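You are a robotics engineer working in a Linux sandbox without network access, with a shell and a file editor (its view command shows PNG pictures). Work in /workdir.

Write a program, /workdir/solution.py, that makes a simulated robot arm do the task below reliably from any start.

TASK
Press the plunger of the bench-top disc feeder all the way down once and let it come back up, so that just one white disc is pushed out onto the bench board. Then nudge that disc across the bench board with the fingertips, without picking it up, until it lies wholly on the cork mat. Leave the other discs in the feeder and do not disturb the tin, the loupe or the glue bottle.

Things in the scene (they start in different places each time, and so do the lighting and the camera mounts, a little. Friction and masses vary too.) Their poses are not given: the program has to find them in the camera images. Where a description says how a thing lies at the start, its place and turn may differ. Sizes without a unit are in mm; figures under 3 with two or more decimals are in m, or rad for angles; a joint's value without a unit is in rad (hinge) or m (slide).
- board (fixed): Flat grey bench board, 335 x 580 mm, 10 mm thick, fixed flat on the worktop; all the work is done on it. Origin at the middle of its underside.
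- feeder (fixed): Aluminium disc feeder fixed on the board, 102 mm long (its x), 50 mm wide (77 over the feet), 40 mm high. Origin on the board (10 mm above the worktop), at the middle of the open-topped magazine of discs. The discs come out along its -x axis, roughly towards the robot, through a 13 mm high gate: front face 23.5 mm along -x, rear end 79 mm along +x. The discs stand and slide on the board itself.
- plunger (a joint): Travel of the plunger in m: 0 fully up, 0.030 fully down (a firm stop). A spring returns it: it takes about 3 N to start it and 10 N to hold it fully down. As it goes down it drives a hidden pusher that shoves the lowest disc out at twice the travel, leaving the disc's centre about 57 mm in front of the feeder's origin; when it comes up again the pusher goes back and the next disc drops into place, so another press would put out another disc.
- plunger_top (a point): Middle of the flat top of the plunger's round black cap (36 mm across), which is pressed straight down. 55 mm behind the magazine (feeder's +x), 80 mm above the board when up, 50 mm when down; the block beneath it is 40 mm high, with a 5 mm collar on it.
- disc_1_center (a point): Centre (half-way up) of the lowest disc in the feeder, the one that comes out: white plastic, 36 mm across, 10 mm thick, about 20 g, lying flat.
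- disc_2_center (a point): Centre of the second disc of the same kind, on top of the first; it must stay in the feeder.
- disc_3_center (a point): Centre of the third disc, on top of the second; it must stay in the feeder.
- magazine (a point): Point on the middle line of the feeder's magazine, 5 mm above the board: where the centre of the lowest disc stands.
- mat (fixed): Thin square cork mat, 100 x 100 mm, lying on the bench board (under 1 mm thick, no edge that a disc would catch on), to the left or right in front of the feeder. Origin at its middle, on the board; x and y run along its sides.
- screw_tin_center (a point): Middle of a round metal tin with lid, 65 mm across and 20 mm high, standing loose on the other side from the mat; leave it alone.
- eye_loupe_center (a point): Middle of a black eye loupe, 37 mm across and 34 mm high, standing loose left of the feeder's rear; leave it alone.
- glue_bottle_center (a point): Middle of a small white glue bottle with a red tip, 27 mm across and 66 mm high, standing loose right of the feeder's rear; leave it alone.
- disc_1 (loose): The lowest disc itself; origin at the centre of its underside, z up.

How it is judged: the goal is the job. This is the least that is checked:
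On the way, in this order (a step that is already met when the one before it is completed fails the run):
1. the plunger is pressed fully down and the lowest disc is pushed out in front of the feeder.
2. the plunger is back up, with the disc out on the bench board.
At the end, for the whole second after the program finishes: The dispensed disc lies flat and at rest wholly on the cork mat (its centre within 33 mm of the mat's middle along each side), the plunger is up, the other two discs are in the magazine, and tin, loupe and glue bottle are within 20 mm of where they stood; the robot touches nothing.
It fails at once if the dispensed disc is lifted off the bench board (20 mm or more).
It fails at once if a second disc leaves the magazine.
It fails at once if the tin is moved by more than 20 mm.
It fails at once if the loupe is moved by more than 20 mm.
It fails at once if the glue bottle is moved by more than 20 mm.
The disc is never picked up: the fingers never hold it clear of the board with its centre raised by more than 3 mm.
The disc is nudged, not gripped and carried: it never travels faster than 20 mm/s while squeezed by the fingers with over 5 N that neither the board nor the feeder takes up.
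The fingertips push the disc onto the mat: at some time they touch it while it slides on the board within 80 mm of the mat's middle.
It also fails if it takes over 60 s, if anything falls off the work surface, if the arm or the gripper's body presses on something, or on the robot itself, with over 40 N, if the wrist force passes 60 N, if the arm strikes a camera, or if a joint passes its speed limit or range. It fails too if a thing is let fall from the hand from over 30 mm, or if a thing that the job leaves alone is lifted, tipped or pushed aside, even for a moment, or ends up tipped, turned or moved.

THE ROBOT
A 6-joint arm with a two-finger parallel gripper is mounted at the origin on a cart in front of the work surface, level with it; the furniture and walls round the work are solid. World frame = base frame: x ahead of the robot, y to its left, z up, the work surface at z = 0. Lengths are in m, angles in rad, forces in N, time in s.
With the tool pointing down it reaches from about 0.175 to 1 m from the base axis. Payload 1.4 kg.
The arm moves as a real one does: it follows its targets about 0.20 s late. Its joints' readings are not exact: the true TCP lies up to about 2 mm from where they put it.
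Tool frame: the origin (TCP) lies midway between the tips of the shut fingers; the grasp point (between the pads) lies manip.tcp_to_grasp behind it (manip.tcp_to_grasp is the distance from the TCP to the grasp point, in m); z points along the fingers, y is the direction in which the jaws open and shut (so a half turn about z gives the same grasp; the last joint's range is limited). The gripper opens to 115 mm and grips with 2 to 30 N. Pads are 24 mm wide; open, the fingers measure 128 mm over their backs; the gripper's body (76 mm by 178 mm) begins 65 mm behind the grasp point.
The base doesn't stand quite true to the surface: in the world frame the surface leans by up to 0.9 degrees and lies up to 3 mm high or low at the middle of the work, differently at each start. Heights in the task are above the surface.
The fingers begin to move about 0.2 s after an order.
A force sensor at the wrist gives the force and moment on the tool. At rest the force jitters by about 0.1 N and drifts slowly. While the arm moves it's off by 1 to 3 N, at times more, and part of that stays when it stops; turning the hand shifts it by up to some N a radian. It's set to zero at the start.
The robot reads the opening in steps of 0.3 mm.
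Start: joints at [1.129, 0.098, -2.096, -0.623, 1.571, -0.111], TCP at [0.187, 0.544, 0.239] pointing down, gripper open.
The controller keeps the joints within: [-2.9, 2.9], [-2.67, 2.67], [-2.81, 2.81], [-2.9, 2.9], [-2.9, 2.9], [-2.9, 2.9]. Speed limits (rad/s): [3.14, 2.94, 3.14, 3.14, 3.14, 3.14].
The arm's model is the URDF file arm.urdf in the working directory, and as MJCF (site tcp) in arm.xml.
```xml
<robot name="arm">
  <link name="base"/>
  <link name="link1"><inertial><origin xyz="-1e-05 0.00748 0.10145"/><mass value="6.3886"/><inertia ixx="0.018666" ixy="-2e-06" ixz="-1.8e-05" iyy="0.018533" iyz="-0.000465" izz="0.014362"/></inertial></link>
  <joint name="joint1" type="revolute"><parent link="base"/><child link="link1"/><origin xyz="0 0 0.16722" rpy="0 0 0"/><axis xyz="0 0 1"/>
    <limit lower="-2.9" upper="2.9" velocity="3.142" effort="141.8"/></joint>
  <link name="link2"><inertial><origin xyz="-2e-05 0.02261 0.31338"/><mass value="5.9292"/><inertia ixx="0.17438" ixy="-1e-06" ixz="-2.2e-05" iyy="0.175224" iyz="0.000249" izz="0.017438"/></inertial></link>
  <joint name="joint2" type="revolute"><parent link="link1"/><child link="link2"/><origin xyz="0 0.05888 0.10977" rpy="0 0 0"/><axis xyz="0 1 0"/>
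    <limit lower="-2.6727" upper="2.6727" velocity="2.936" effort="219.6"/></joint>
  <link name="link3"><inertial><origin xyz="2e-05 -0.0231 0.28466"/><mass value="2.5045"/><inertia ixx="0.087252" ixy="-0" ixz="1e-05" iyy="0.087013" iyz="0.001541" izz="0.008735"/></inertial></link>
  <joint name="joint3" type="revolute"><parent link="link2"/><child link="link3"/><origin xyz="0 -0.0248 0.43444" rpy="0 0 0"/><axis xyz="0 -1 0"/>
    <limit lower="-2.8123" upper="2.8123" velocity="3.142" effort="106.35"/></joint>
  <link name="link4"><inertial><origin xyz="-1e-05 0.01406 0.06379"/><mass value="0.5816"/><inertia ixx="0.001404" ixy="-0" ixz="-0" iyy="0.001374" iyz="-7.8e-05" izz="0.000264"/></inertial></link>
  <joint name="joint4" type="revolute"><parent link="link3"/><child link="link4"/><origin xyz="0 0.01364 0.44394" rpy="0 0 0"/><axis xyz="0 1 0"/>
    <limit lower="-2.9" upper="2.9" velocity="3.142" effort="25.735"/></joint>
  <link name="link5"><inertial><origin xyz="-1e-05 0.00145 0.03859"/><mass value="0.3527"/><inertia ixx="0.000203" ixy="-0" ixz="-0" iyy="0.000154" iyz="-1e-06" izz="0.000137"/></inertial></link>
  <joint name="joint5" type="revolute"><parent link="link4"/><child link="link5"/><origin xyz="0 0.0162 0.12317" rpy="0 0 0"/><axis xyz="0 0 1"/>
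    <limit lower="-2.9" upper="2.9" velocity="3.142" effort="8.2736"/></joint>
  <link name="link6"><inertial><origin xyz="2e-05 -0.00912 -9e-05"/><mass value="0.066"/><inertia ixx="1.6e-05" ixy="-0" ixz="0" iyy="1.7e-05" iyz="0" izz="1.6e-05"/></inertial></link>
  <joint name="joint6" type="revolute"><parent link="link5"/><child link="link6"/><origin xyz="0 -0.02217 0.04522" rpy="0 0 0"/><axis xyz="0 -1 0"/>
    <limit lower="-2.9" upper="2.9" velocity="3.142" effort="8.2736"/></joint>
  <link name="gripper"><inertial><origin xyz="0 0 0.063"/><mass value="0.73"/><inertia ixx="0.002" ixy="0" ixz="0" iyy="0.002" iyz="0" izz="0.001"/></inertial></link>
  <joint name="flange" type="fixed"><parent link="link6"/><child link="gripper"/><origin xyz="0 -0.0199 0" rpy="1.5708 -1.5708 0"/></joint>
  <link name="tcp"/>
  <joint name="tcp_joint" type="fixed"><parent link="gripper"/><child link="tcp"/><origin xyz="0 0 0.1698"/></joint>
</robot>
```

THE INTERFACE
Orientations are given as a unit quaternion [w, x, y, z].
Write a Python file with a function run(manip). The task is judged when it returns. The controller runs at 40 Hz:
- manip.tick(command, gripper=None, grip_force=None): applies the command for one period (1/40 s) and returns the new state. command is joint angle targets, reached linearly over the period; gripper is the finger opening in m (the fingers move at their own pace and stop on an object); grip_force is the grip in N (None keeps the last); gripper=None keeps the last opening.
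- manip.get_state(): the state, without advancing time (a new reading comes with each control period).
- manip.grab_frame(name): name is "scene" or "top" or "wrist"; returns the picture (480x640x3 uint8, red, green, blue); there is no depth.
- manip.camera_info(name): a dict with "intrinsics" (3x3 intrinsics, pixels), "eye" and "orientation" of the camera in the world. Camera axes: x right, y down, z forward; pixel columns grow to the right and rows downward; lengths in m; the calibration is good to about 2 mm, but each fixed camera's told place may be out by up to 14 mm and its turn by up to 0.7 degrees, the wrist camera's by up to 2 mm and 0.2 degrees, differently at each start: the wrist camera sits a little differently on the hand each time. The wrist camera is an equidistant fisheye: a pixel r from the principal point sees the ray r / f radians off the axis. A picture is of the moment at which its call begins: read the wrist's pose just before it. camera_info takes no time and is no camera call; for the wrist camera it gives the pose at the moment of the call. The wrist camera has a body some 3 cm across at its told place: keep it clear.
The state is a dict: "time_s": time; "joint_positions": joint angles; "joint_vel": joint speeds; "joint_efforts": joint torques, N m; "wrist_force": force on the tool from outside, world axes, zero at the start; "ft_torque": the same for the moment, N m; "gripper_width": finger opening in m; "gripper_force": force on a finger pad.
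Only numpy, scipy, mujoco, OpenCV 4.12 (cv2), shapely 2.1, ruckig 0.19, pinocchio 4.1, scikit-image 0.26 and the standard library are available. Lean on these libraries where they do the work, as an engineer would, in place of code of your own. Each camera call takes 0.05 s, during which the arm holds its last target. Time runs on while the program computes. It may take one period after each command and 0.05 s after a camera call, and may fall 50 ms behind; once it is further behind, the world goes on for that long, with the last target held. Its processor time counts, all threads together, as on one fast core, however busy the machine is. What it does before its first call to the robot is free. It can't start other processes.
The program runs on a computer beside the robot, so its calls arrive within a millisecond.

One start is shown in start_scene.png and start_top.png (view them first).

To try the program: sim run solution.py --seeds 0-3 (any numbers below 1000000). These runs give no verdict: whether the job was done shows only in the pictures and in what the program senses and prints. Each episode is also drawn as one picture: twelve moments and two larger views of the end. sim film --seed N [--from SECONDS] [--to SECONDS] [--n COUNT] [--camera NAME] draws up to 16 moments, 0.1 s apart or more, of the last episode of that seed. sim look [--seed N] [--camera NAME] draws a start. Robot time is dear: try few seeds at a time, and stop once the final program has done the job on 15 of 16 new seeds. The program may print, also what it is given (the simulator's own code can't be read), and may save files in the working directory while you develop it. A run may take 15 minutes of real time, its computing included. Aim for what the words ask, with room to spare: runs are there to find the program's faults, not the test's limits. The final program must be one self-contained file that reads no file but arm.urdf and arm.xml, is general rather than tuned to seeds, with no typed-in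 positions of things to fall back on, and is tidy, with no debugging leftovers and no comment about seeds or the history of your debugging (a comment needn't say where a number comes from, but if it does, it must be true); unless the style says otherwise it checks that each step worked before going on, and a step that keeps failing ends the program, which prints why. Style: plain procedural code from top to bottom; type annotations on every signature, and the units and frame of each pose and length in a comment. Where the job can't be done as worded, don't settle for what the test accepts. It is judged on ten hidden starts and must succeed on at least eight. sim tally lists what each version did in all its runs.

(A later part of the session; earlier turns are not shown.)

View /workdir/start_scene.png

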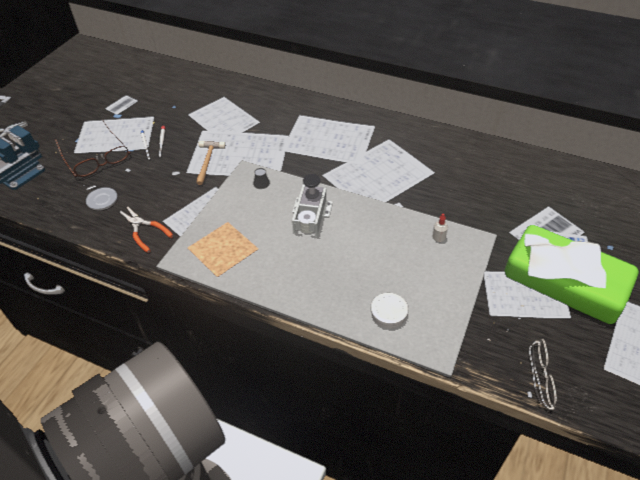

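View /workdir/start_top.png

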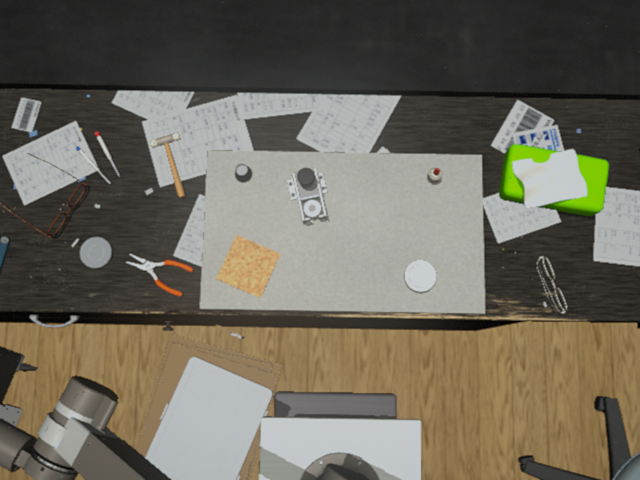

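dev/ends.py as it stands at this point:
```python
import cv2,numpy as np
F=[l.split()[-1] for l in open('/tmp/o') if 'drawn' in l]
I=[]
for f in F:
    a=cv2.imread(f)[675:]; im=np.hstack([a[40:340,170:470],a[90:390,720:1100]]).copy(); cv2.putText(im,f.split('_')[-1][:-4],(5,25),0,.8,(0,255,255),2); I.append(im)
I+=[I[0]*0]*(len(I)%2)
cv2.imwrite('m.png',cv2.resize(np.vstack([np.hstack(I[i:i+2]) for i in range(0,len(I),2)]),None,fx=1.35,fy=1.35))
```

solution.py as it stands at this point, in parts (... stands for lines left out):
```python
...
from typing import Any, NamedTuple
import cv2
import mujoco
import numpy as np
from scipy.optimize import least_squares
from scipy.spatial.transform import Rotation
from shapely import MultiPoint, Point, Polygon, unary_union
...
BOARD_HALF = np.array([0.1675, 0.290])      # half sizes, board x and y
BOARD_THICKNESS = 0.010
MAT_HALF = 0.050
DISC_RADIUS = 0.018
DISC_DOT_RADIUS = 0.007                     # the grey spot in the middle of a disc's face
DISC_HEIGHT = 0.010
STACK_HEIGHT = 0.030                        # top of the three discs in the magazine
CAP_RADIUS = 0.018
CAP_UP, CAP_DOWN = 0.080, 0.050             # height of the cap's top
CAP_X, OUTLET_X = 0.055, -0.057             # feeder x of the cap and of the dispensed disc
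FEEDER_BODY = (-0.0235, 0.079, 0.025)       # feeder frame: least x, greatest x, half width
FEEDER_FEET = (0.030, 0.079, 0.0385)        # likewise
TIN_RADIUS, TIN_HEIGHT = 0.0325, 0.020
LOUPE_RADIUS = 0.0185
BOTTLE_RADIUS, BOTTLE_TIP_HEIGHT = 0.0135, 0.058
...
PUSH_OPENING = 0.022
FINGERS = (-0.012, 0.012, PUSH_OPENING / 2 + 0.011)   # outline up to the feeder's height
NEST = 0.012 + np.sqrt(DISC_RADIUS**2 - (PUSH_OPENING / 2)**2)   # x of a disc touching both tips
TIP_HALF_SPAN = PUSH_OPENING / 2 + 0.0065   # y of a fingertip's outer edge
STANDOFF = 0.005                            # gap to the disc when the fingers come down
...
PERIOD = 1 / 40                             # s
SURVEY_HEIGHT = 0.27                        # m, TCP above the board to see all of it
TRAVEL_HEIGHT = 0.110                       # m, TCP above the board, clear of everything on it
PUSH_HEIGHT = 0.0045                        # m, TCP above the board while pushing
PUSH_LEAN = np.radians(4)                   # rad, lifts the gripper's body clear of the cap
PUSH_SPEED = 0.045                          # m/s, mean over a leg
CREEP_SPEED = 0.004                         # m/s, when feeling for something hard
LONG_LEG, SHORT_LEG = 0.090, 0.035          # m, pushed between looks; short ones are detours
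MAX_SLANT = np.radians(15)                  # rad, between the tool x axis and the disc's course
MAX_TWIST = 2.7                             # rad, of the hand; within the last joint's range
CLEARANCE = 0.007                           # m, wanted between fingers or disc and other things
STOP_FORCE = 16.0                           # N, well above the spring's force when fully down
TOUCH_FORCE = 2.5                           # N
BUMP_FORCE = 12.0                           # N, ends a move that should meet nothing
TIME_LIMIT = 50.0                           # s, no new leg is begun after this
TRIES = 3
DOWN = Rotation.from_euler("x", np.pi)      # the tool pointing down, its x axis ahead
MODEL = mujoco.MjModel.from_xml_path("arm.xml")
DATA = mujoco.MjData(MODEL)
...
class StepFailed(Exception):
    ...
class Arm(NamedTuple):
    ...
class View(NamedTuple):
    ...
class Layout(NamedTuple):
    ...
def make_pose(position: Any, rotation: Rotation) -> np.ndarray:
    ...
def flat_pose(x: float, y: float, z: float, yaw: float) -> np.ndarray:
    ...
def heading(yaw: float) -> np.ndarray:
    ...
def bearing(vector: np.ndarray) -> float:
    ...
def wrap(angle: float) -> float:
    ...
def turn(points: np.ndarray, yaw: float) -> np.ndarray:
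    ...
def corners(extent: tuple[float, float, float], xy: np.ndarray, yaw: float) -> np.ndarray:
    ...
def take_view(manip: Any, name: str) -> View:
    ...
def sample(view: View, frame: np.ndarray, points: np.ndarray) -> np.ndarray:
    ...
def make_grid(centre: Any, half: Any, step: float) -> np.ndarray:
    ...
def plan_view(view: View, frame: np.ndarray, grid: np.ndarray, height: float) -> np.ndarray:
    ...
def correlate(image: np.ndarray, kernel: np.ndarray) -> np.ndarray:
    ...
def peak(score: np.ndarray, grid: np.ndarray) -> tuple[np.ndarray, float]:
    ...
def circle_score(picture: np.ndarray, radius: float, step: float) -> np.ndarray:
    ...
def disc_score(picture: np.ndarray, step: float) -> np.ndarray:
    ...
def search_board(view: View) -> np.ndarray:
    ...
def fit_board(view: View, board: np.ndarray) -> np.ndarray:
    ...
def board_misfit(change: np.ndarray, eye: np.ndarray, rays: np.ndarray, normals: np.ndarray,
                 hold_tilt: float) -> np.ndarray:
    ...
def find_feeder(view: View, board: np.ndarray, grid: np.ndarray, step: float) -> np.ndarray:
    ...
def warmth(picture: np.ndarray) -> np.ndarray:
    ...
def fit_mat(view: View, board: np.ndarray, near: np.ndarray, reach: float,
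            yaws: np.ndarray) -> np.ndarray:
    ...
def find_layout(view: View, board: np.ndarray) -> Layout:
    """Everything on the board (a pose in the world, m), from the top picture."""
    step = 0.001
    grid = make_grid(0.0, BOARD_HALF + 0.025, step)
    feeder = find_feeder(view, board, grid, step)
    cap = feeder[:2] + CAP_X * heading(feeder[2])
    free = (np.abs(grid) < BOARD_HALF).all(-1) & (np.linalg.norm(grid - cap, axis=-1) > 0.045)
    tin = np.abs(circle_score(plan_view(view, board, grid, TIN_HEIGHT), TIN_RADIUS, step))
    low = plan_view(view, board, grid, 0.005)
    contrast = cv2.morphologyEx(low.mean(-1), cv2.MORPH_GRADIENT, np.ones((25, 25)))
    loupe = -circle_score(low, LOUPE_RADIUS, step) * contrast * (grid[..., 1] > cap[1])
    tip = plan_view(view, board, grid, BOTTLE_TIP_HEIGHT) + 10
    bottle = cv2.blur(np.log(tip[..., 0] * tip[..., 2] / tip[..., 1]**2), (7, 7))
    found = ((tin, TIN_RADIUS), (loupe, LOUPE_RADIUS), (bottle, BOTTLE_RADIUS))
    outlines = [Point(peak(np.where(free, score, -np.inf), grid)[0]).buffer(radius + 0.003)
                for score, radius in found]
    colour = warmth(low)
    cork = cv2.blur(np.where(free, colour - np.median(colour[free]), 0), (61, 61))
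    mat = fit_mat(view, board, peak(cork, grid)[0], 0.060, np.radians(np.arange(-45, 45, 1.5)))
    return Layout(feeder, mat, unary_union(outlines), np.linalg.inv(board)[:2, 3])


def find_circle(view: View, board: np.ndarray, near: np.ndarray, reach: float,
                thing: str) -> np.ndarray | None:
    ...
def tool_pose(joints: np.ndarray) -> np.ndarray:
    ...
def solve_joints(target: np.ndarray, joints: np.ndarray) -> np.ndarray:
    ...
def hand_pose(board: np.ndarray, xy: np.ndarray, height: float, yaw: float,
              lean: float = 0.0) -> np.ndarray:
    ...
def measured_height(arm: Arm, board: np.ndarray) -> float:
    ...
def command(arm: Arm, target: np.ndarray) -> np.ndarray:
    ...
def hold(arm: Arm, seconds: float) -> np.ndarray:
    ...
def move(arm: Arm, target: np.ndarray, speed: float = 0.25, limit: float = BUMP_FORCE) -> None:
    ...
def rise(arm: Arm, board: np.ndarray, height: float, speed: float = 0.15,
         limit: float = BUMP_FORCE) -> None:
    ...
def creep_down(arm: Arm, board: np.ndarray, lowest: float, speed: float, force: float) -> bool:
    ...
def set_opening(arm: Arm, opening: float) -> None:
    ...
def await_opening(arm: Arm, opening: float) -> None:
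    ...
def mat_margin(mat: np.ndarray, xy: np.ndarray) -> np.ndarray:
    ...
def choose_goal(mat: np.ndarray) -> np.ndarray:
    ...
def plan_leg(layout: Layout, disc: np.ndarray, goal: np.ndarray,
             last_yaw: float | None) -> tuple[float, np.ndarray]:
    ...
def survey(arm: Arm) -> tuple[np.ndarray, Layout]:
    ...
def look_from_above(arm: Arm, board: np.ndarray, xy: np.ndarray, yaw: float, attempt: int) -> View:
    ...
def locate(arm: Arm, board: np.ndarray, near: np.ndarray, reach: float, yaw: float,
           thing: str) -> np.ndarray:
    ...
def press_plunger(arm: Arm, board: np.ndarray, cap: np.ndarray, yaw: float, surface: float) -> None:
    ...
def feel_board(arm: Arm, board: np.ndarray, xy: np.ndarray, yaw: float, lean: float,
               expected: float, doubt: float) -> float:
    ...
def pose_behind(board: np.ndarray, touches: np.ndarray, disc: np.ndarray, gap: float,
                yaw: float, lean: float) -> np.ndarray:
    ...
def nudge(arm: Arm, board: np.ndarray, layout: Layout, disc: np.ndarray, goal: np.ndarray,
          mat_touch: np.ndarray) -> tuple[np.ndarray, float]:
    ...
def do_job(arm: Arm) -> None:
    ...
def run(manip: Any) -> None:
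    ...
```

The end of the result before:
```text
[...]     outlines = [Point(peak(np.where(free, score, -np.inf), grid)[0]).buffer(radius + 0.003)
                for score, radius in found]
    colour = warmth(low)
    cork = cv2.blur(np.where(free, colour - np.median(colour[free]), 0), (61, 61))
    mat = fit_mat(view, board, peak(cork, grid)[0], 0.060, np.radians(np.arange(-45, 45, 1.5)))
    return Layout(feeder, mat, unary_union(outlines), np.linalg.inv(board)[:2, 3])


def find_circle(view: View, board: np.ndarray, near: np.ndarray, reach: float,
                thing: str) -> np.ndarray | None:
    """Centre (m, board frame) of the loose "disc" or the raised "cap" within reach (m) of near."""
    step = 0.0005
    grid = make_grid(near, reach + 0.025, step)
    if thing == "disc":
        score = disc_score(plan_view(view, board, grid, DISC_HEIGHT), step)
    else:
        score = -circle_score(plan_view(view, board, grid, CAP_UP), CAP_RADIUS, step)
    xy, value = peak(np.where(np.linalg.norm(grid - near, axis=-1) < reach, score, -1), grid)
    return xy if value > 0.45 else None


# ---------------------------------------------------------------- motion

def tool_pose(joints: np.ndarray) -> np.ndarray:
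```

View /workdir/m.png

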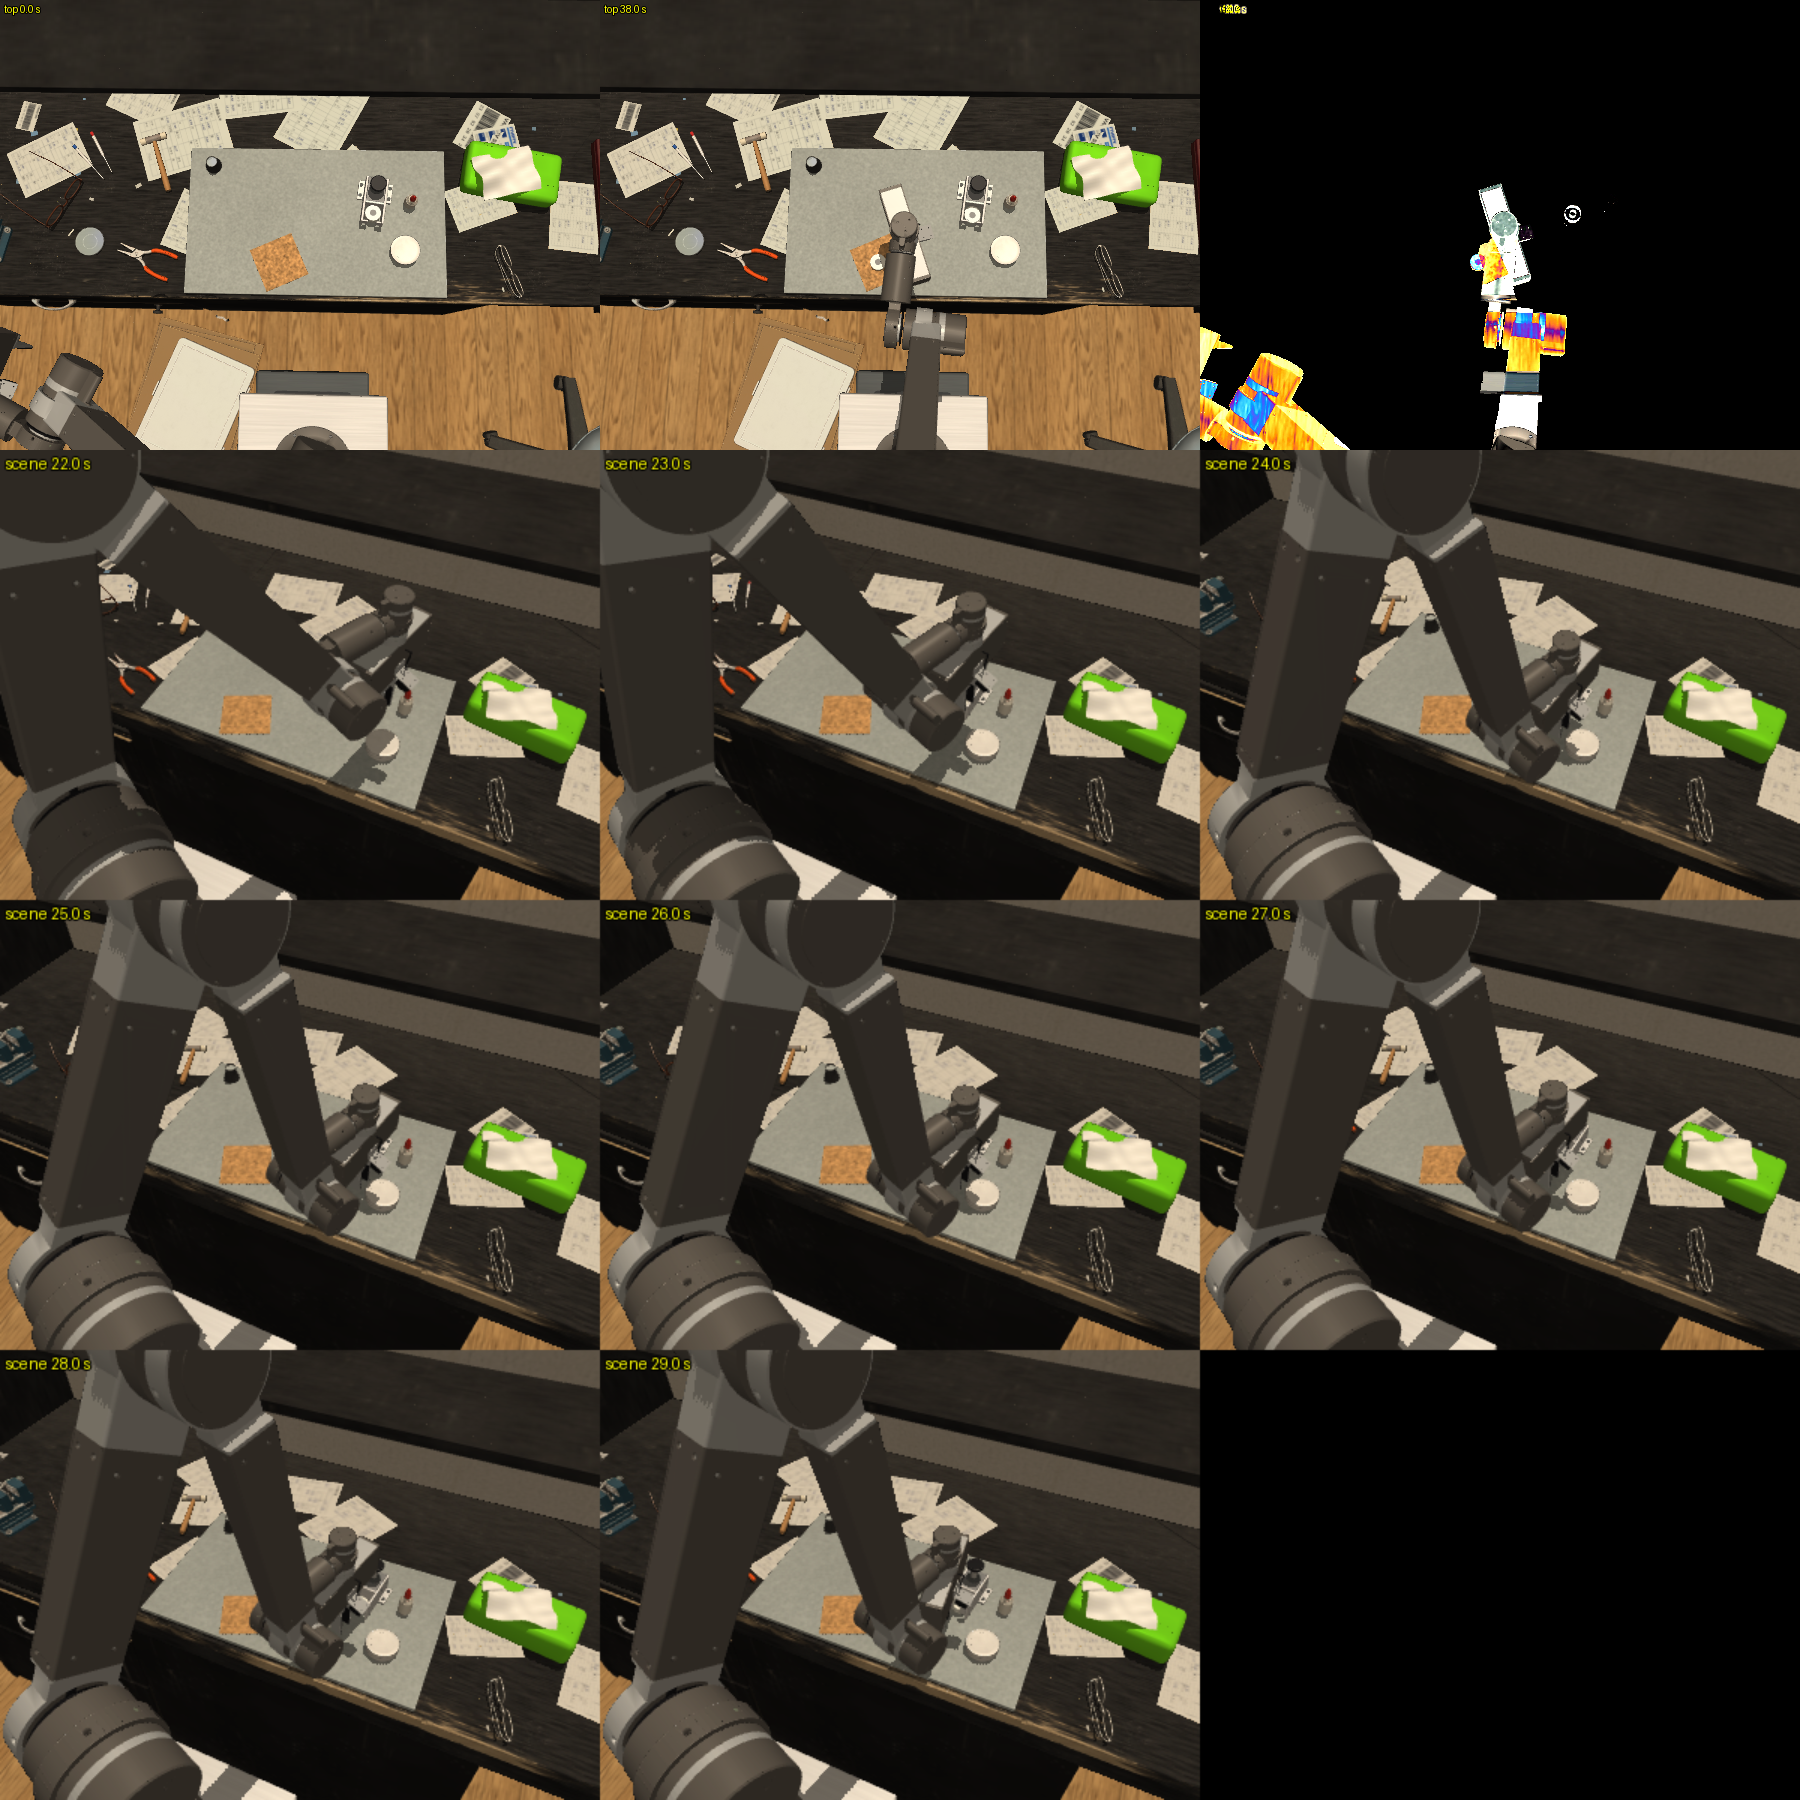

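```bash
cd /workdir; python - <<'E'
s=open('solution.py').read()
s=s.replace("    tin = np.abs(circle_score","    # The tin shows as a large circle, the loupe as a dark one left of the feeder, the bottle by\n    # its red tip, and the mat by its warm colour.\n    tin = np.abs(circle_score")
open('solution.py','w').write(s)
E
sim run solution.py --seeds 1000-1007 | tee /tmp/o | grep -v drawn; python dev/ends.py
```

View /workdir/m.png

```text
seed 1000: ran (36.87 s, 0.87 s of it while the program computed)
  peaks (forces smoothed over 0.04 s; joint_speed as a share of its limit): {'wrist_N': 28.78, 'joint_speed': 0.5}
  printed:
    A disc is out and the plunger is back up.
    Done: the disc lies on the mat, its rim 31 mm inside the edge.
seed 1001: ran (40.02 s, 0.82 s of it while the program computed)
  peaks (forces smoothed over 0.04 s; joint_speed as a share of its limit): {'wrist_N': 26.2, 'joint_speed': 0.48}
  printed:
    A disc is out and the plunger is back up.
    Done: the disc lies on the mat, its rim 30 mm inside the edge.
seed 1002: ran (37.63 s, 0.83 s of it while the program computed)
  peaks (forces smoothed over 0.04 s; joint_speed as a share of its limit): {'wrist_N': 28.14, 'joint_speed': 0.42}
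  printed:
    A disc is out and the plunger is back up.
    Done: the disc lies on the mat, its rim 17 mm inside the edge.
seed 1003: ran (34.32 s, 0.84 s of it while the program computed)
  peaks (forces smoothed over 0.04 s; joint_speed as a share of its limit): {'wrist_N': 27.18, 'joint_speed': 0.44}
  printed:
    A disc is out and the plunger is back up.
    Done: the disc lies on the mat, its rim 29 mm inside the edge.
seed 1004: ran (37.9 s, 0.78 s of it while the program computed)
  peaks (forces smoothed over 0.04 s; joint_speed as a share of its limit): {'wrist_N': 28.78, 'joint_speed': 0.48}
  printed:
    A disc is out and the plunger is back up.
    Done: the disc lies on the mat, its rim 31 mm inside the edge.
seed 1005: ran (33.84 s, 0.84 s of it while the program computed)
  peaks (forces smoothed over 0.04 s; joint_speed as a share of its limit): {'wrist_N': 28.36, 'joint_speed': 0.52}
  printed:
    A disc is out and the plunger is back up.
    Done: the disc lies on the mat, its rim 31 mm inside the edge.
seed 1006: ran (35.88 s, 0.82 s of it while the program computed)
  peaks (forces smoothed over 0.04 s; joint_speed as a share of its limit): {'wrist_N': 29.82, 'joint_speed': 0.47}
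  printed:
    A disc is out and the plunger is back up.
    Done: the disc lies on the mat, its rim 24 mm inside the edge.
seed 1007: ran (33.71 s, 0.83 s of it while the program computed)
  peaks (forces smoothed over 0.04 s; joint_speed as a share of its limit): {'wrist_N': 28.41, 'joint_speed': 0.44}
  printed:
    A disc is out and the plunger is back up.
    Done: the disc lies on the mat, its rim 20 mm inside the edge.
8 run
```

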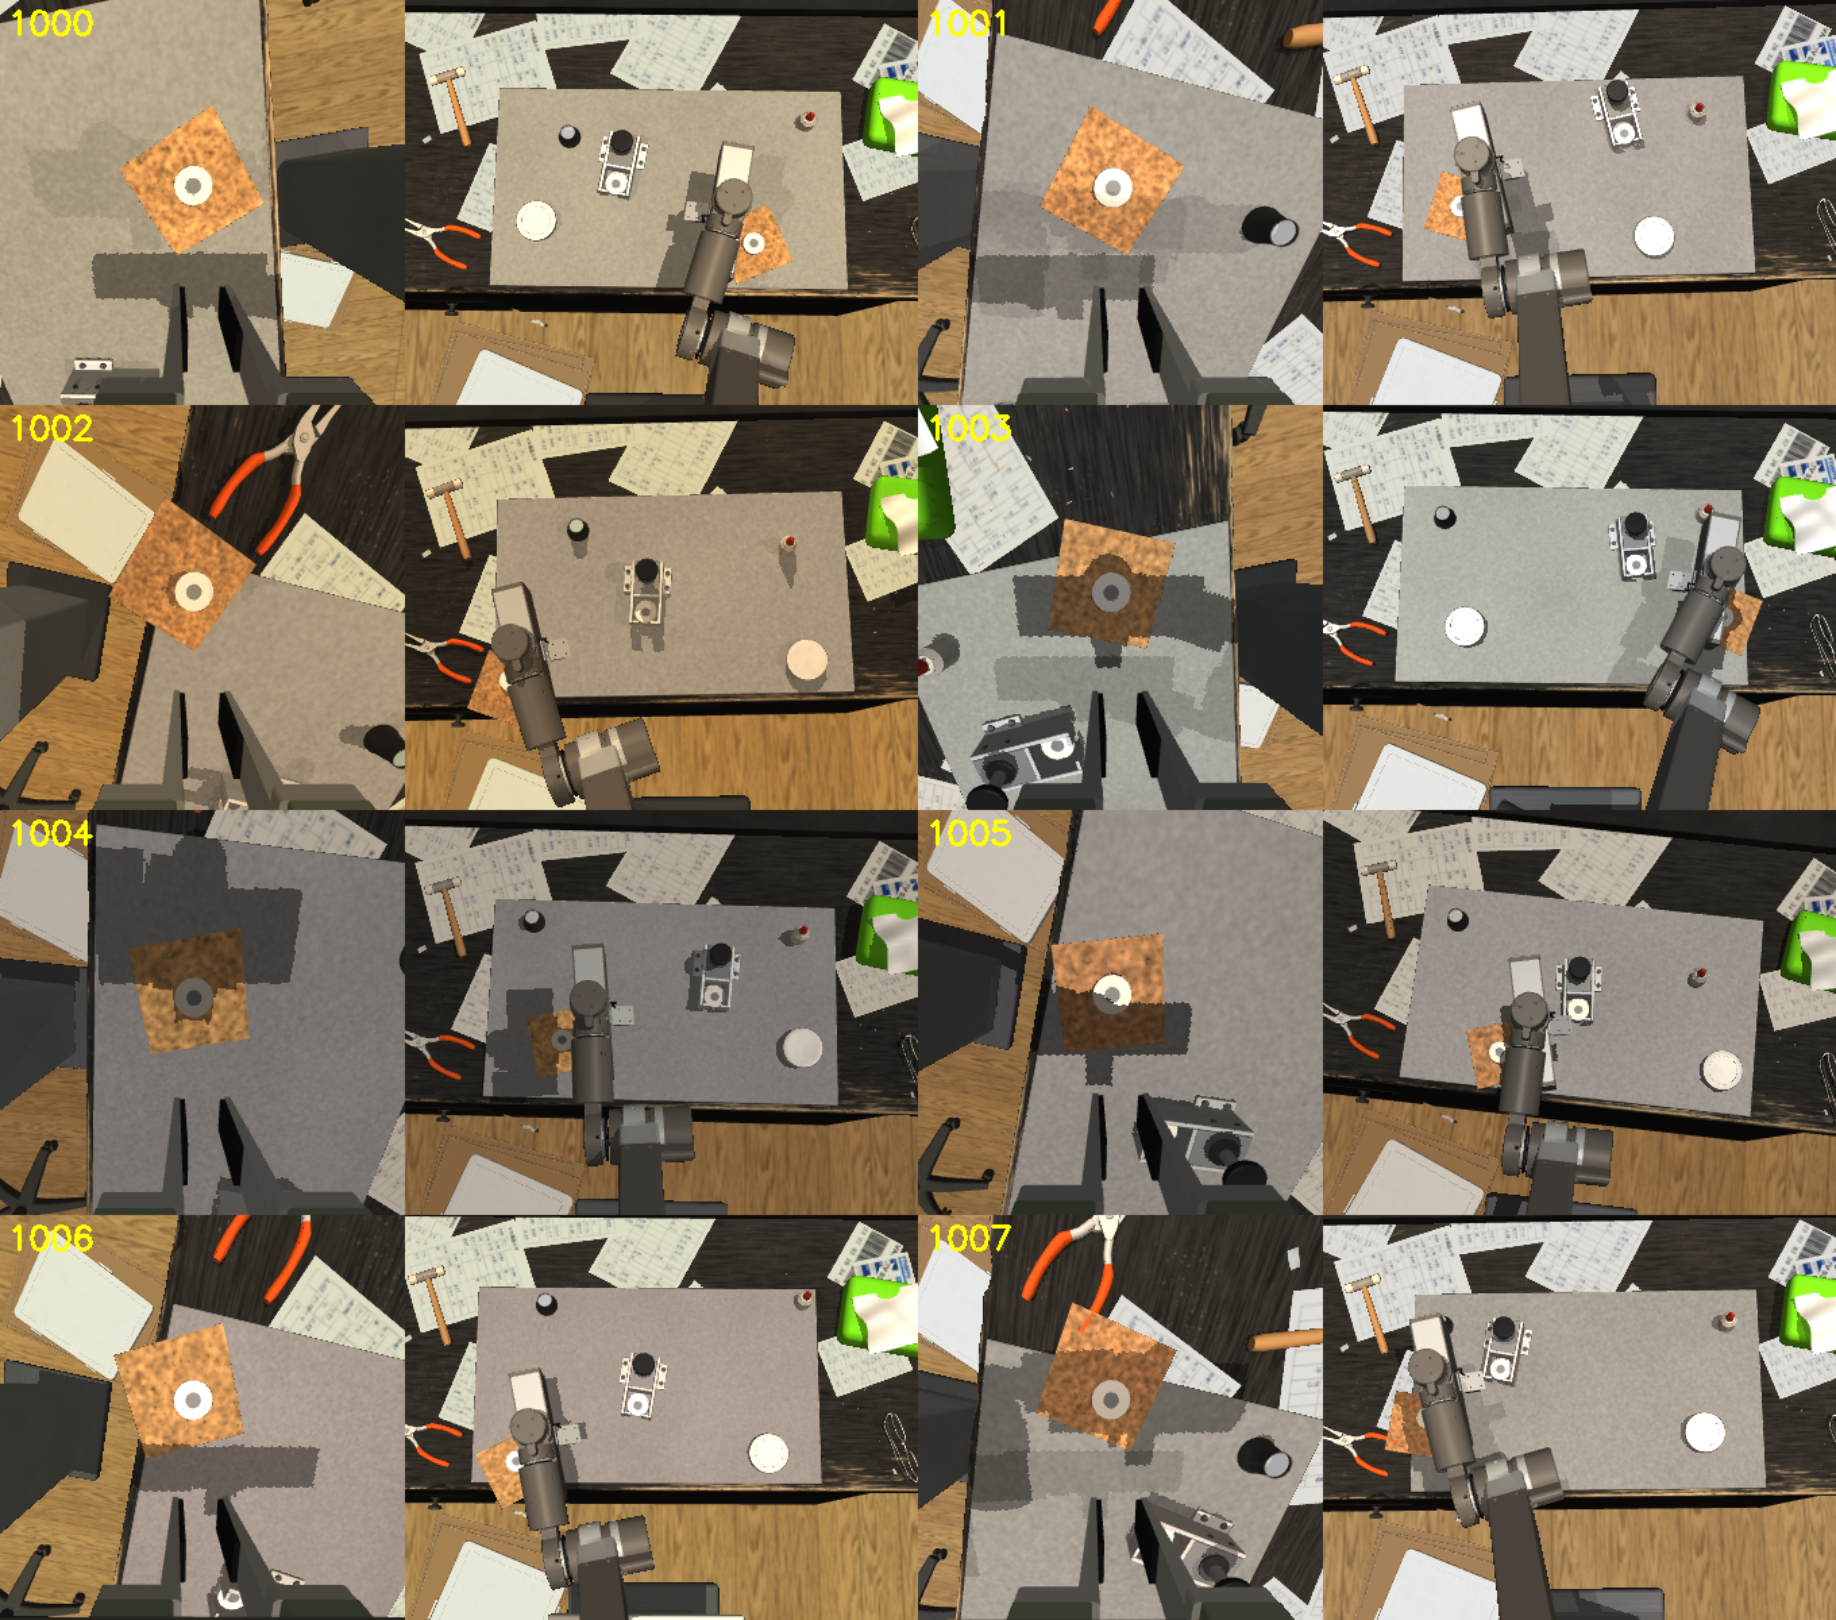

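```bash
cd /workdir; sim run solution.py --seeds 1008-1015 | tee /tmp/o | grep -v drawn; python dev/ends.py; sim tally
for s in $(seq 1000 1015); do sim film --seed $s --from 0 --to 60 --n 2 --camera top | awk '{print $NF}'; done > /tmp/pairs; python -c "
import cv2,numpy as np
I=[]
for f in open('/tmp/pairs').read().split():
  a=cv2.imread(f); d=np.clip(cv2.absdiff(a[:,:600],a[:,600:1200]).astype(int)*4,0,255); I.append((0.25*a[:,:600]+0.75*d).astype('u1')[110:340,140:490])
cv2.imwrite('m2.png',cv2.resize(np.vstack([np.hstack(I[i:i+4]) for i in range(0,16,4)]),None,fx=1.35,fy=1.35))"
```

View /workdir/m.png

View /workdir/m2.png

```text
seed 1008: ran (37.23 s, 0.86 s of it while the program computed)
  peaks (forces smoothed over 0.04 s; joint_speed as a share of its limit): {'wrist_N': 27.92, 'joint_speed': 0.5}
  printed:
    A disc is out and the plunger is back up.
    Done: the disc lies on the mat, its rim 31 mm inside the edge.
seed 1009: ran (34.89 s, 0.82 s of it while the program computed)
  peaks (forces smoothed over 0.04 s; joint_speed as a share of its limit): {'wrist_N': 28.39, 'joint_speed': 0.41}
  printed:
    A disc is out and the plunger is back up.
    Done: the disc lies on the mat, its rim 10 mm inside the edge.
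seed 1010: ran (33.37 s, 0.85 s of it while the program computed)
  peaks (forces smoothed over 0.04 s; joint_speed as a share of its limit): {'wrist_N': 30.65, 'joint_speed': 0.42}
  printed:
    A disc is out and the plunger is back up.
    Done: the disc lies on the mat, its rim 15 mm inside the edge.
seed 1011: ran (36.65 s, 0.9 s of it while the program computed)
  peaks (forces smoothed over 0.04 s; joint_speed as a share of its limit): {'wrist_N': 27.22, 'joint_speed': 0.47}
  printed:
    A disc is out and the plunger is back up.
    Done: the disc lies on the mat, its rim 31 mm inside the edge.
seed 1012: ran (34.2 s, 0.82 s of it while the program computed)
  peaks (forces smoothed over 0.04 s; joint_speed as a share of its limit): {'wrist_N': 28.01, 'joint_speed': 0.44}
  printed:
    A disc is out and the plunger is back up.
    Done: the disc lies on the mat, its rim 21 mm inside the edge.
seed 1013: ran (38.08 s, 0.78 s of it while the program computed)
  peaks (forces smoothed over 0.04 s; joint_speed as a share of its limit): {'wrist_N': 26.85, 'joint_speed': 0.55}
  printed:
    A disc is out and the plunger is back up.
    Done: the disc lies on the mat, its rim 31 mm inside the edge.
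seed 1014: ran (36.86 s, 0.78 s of it while the program computed)
  peaks (forces smoothed over 0.04 s; joint_speed as a share of its limit): {'wrist_N': 28.24, 'joint_speed': 0.47}
  printed:
    A disc is out and the plunger is back up.
    Done: the disc lies on the mat, its rim 31 mm inside the edge.
seed 1015: ran (36.35 s, 0.78 s of it while the program computed)
  peaks (forces smoothed over 0.04 s; joint_speed as a share of its limit): {'wrist_N': 28.6, 'joint_speed': 0.52}
  printed:
    A disc is out and the plunger is back up.
    Done: the disc lies on the mat, its rim 30 mm inside the edge.
8 run
version 1, dev/p0.py: 1 runs, on seeds 0; peak wrist force 0 N, highest fall 0 mm, largest shift of a thing to be left alone 0 mm
version 2, dev/p1.py: 4 runs, on seeds 2-3,14,17; peak wrist force 1 N, highest fall 0 mm, largest shift of a thing to be left alone 0 mm
version 3, solution.py: 1 runs, on seeds 0; peak wrist force 30 N, highest fall 0 mm, largest shift of a thing to be left alone 0 mm
version 4, solution.py: 4 runs, on seeds 3,13-14,18; peak wrist force 31 N, highest fall 1 mm, largest shift of a thing to be left alone 0 mm
version 5, solution.py: 8 runs, on seeds 100-107; peak wrist force 29 N, highest fall 1 mm, largest shift of a thing to be left alone 0 mm
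version 6, dev/p2.py: 2 runs, on seeds 103-104; peak wrist force 0 N, highest fall 0 mm, largest shift of a thing to be left alone 0 mm
version 7, dev/p3.py: 1 runs, on seeds 103; peak wrist force 12 N, highest fall 0 mm, largest shift of a thing to be left alone 0 mm
version 8, solution.py: 5 runs, on seeds 103-104,228-229,234; peak wrist force 31 N, highest fall 1 mm, largest shift of a thing to be left alone 0 mm
version 9, solution.py as it stands: 16 runs, on seeds 1000-1015; peak wrist force 31 N, highest fall 1 mm, largest shift of a thing to be left alone 0 mm
```

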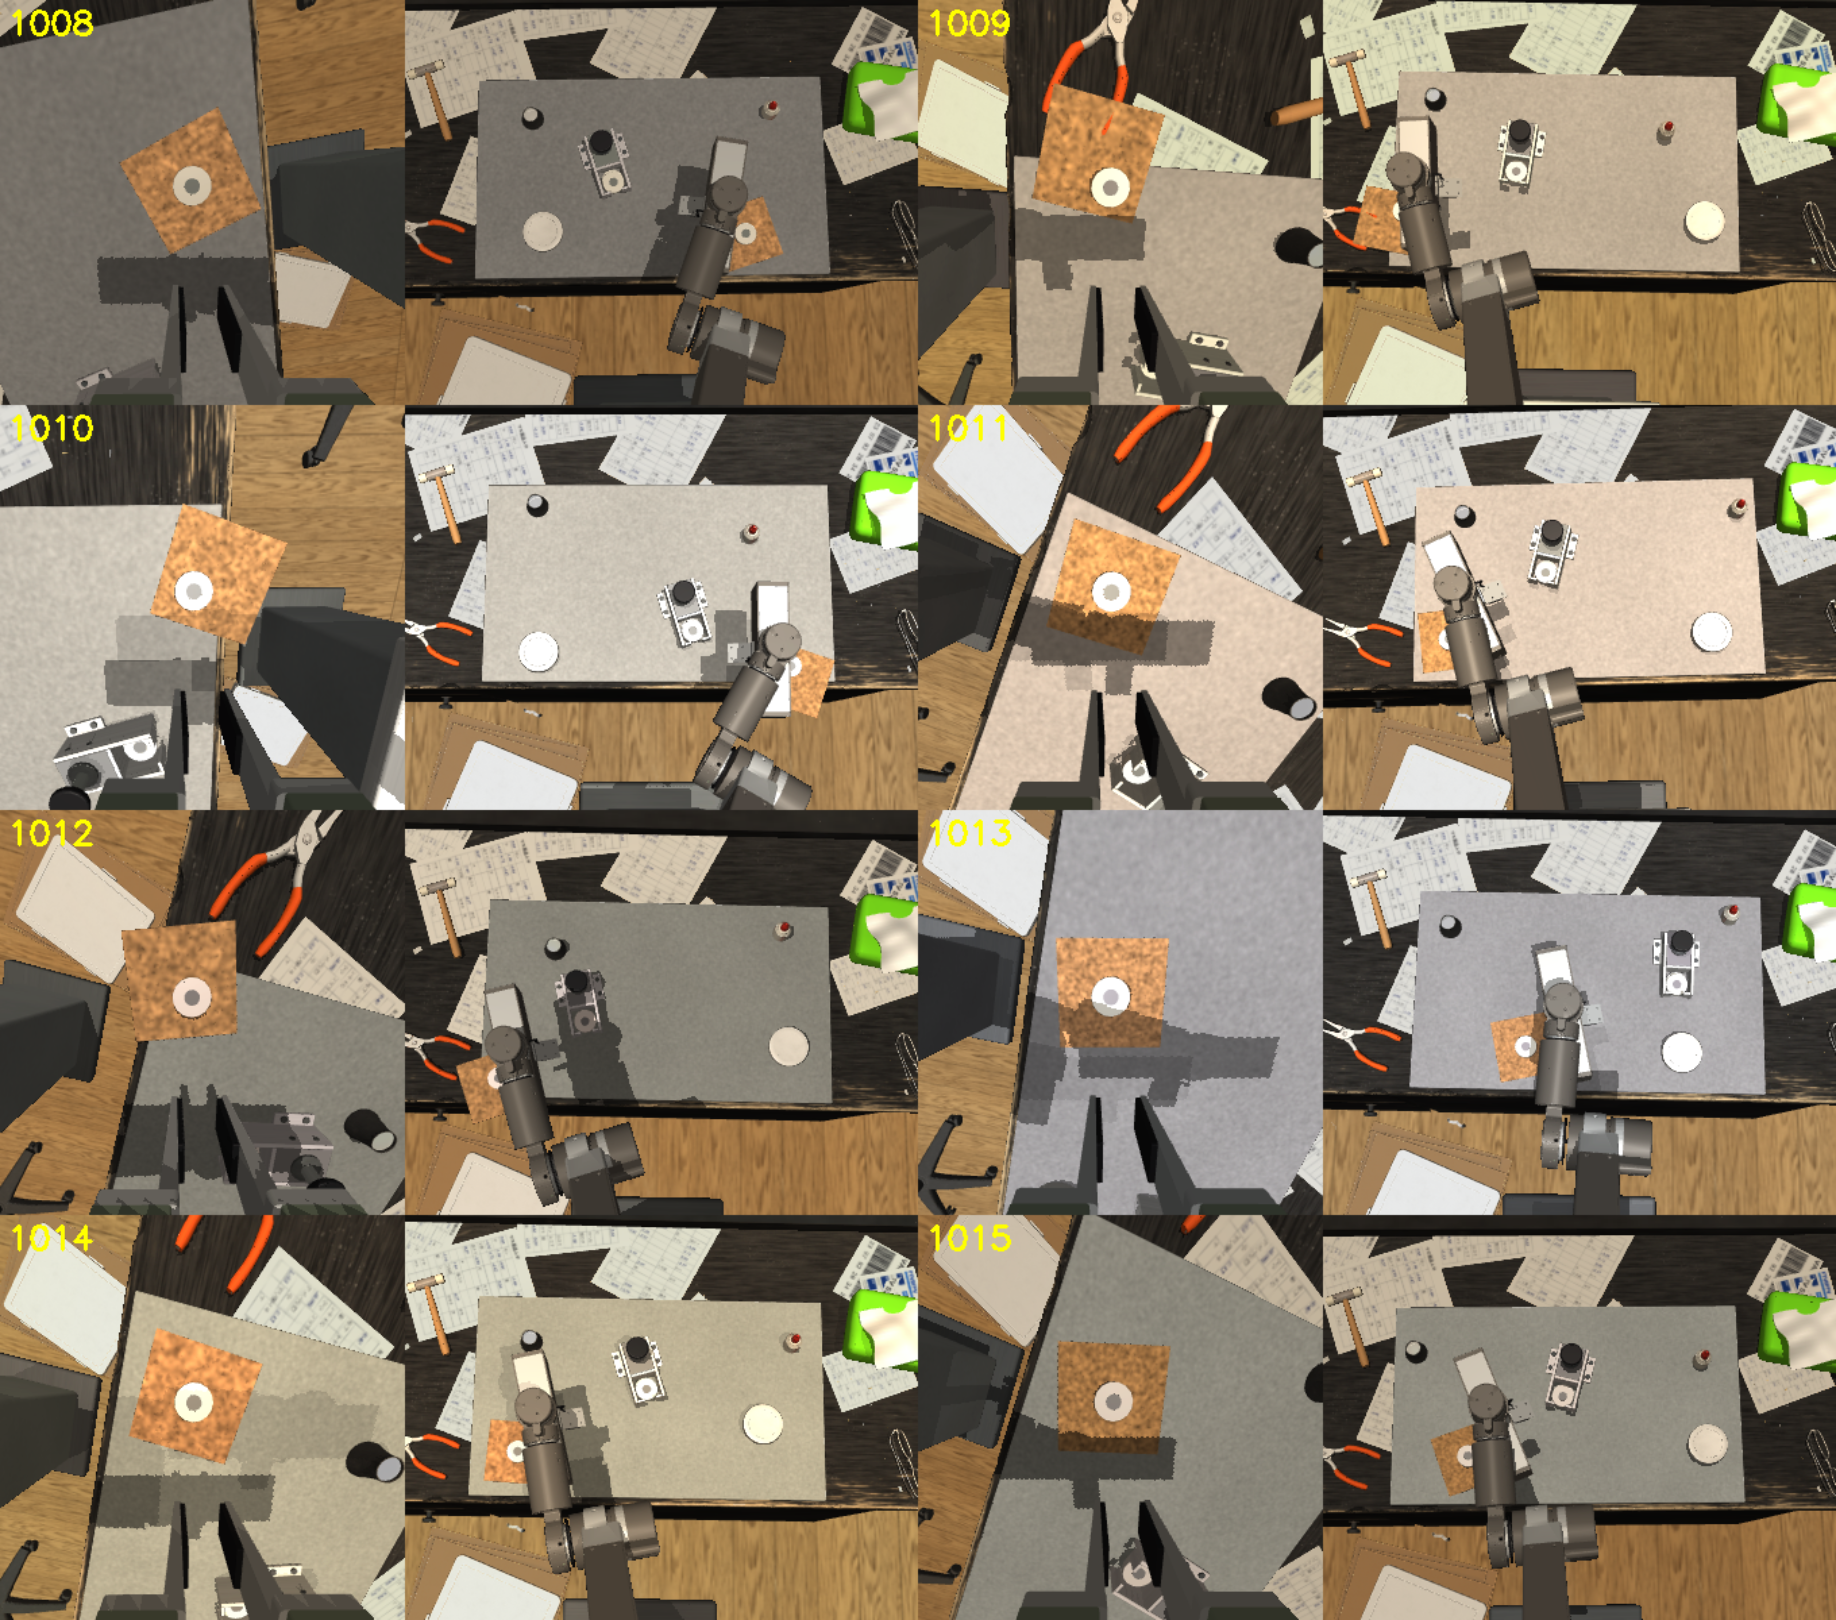

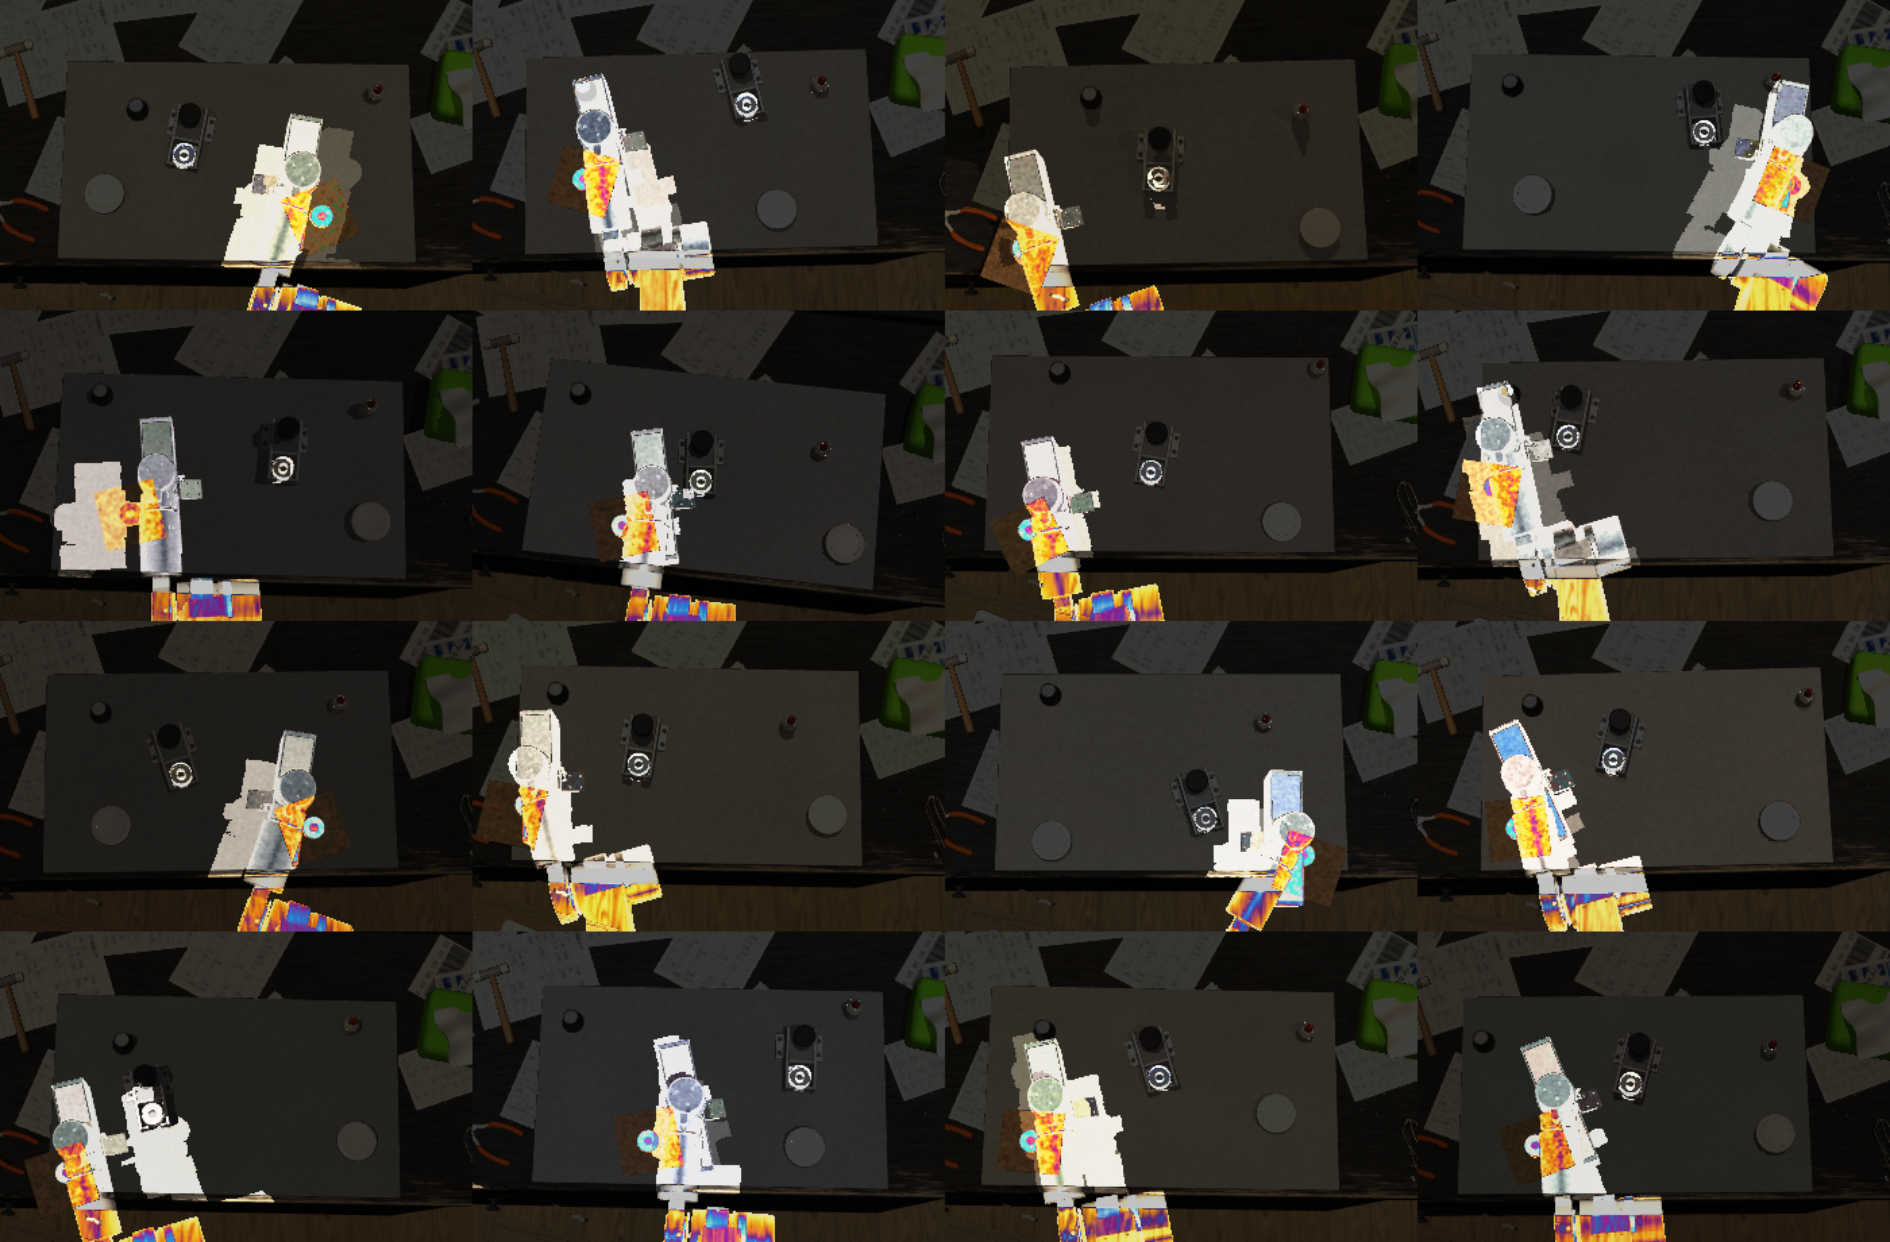

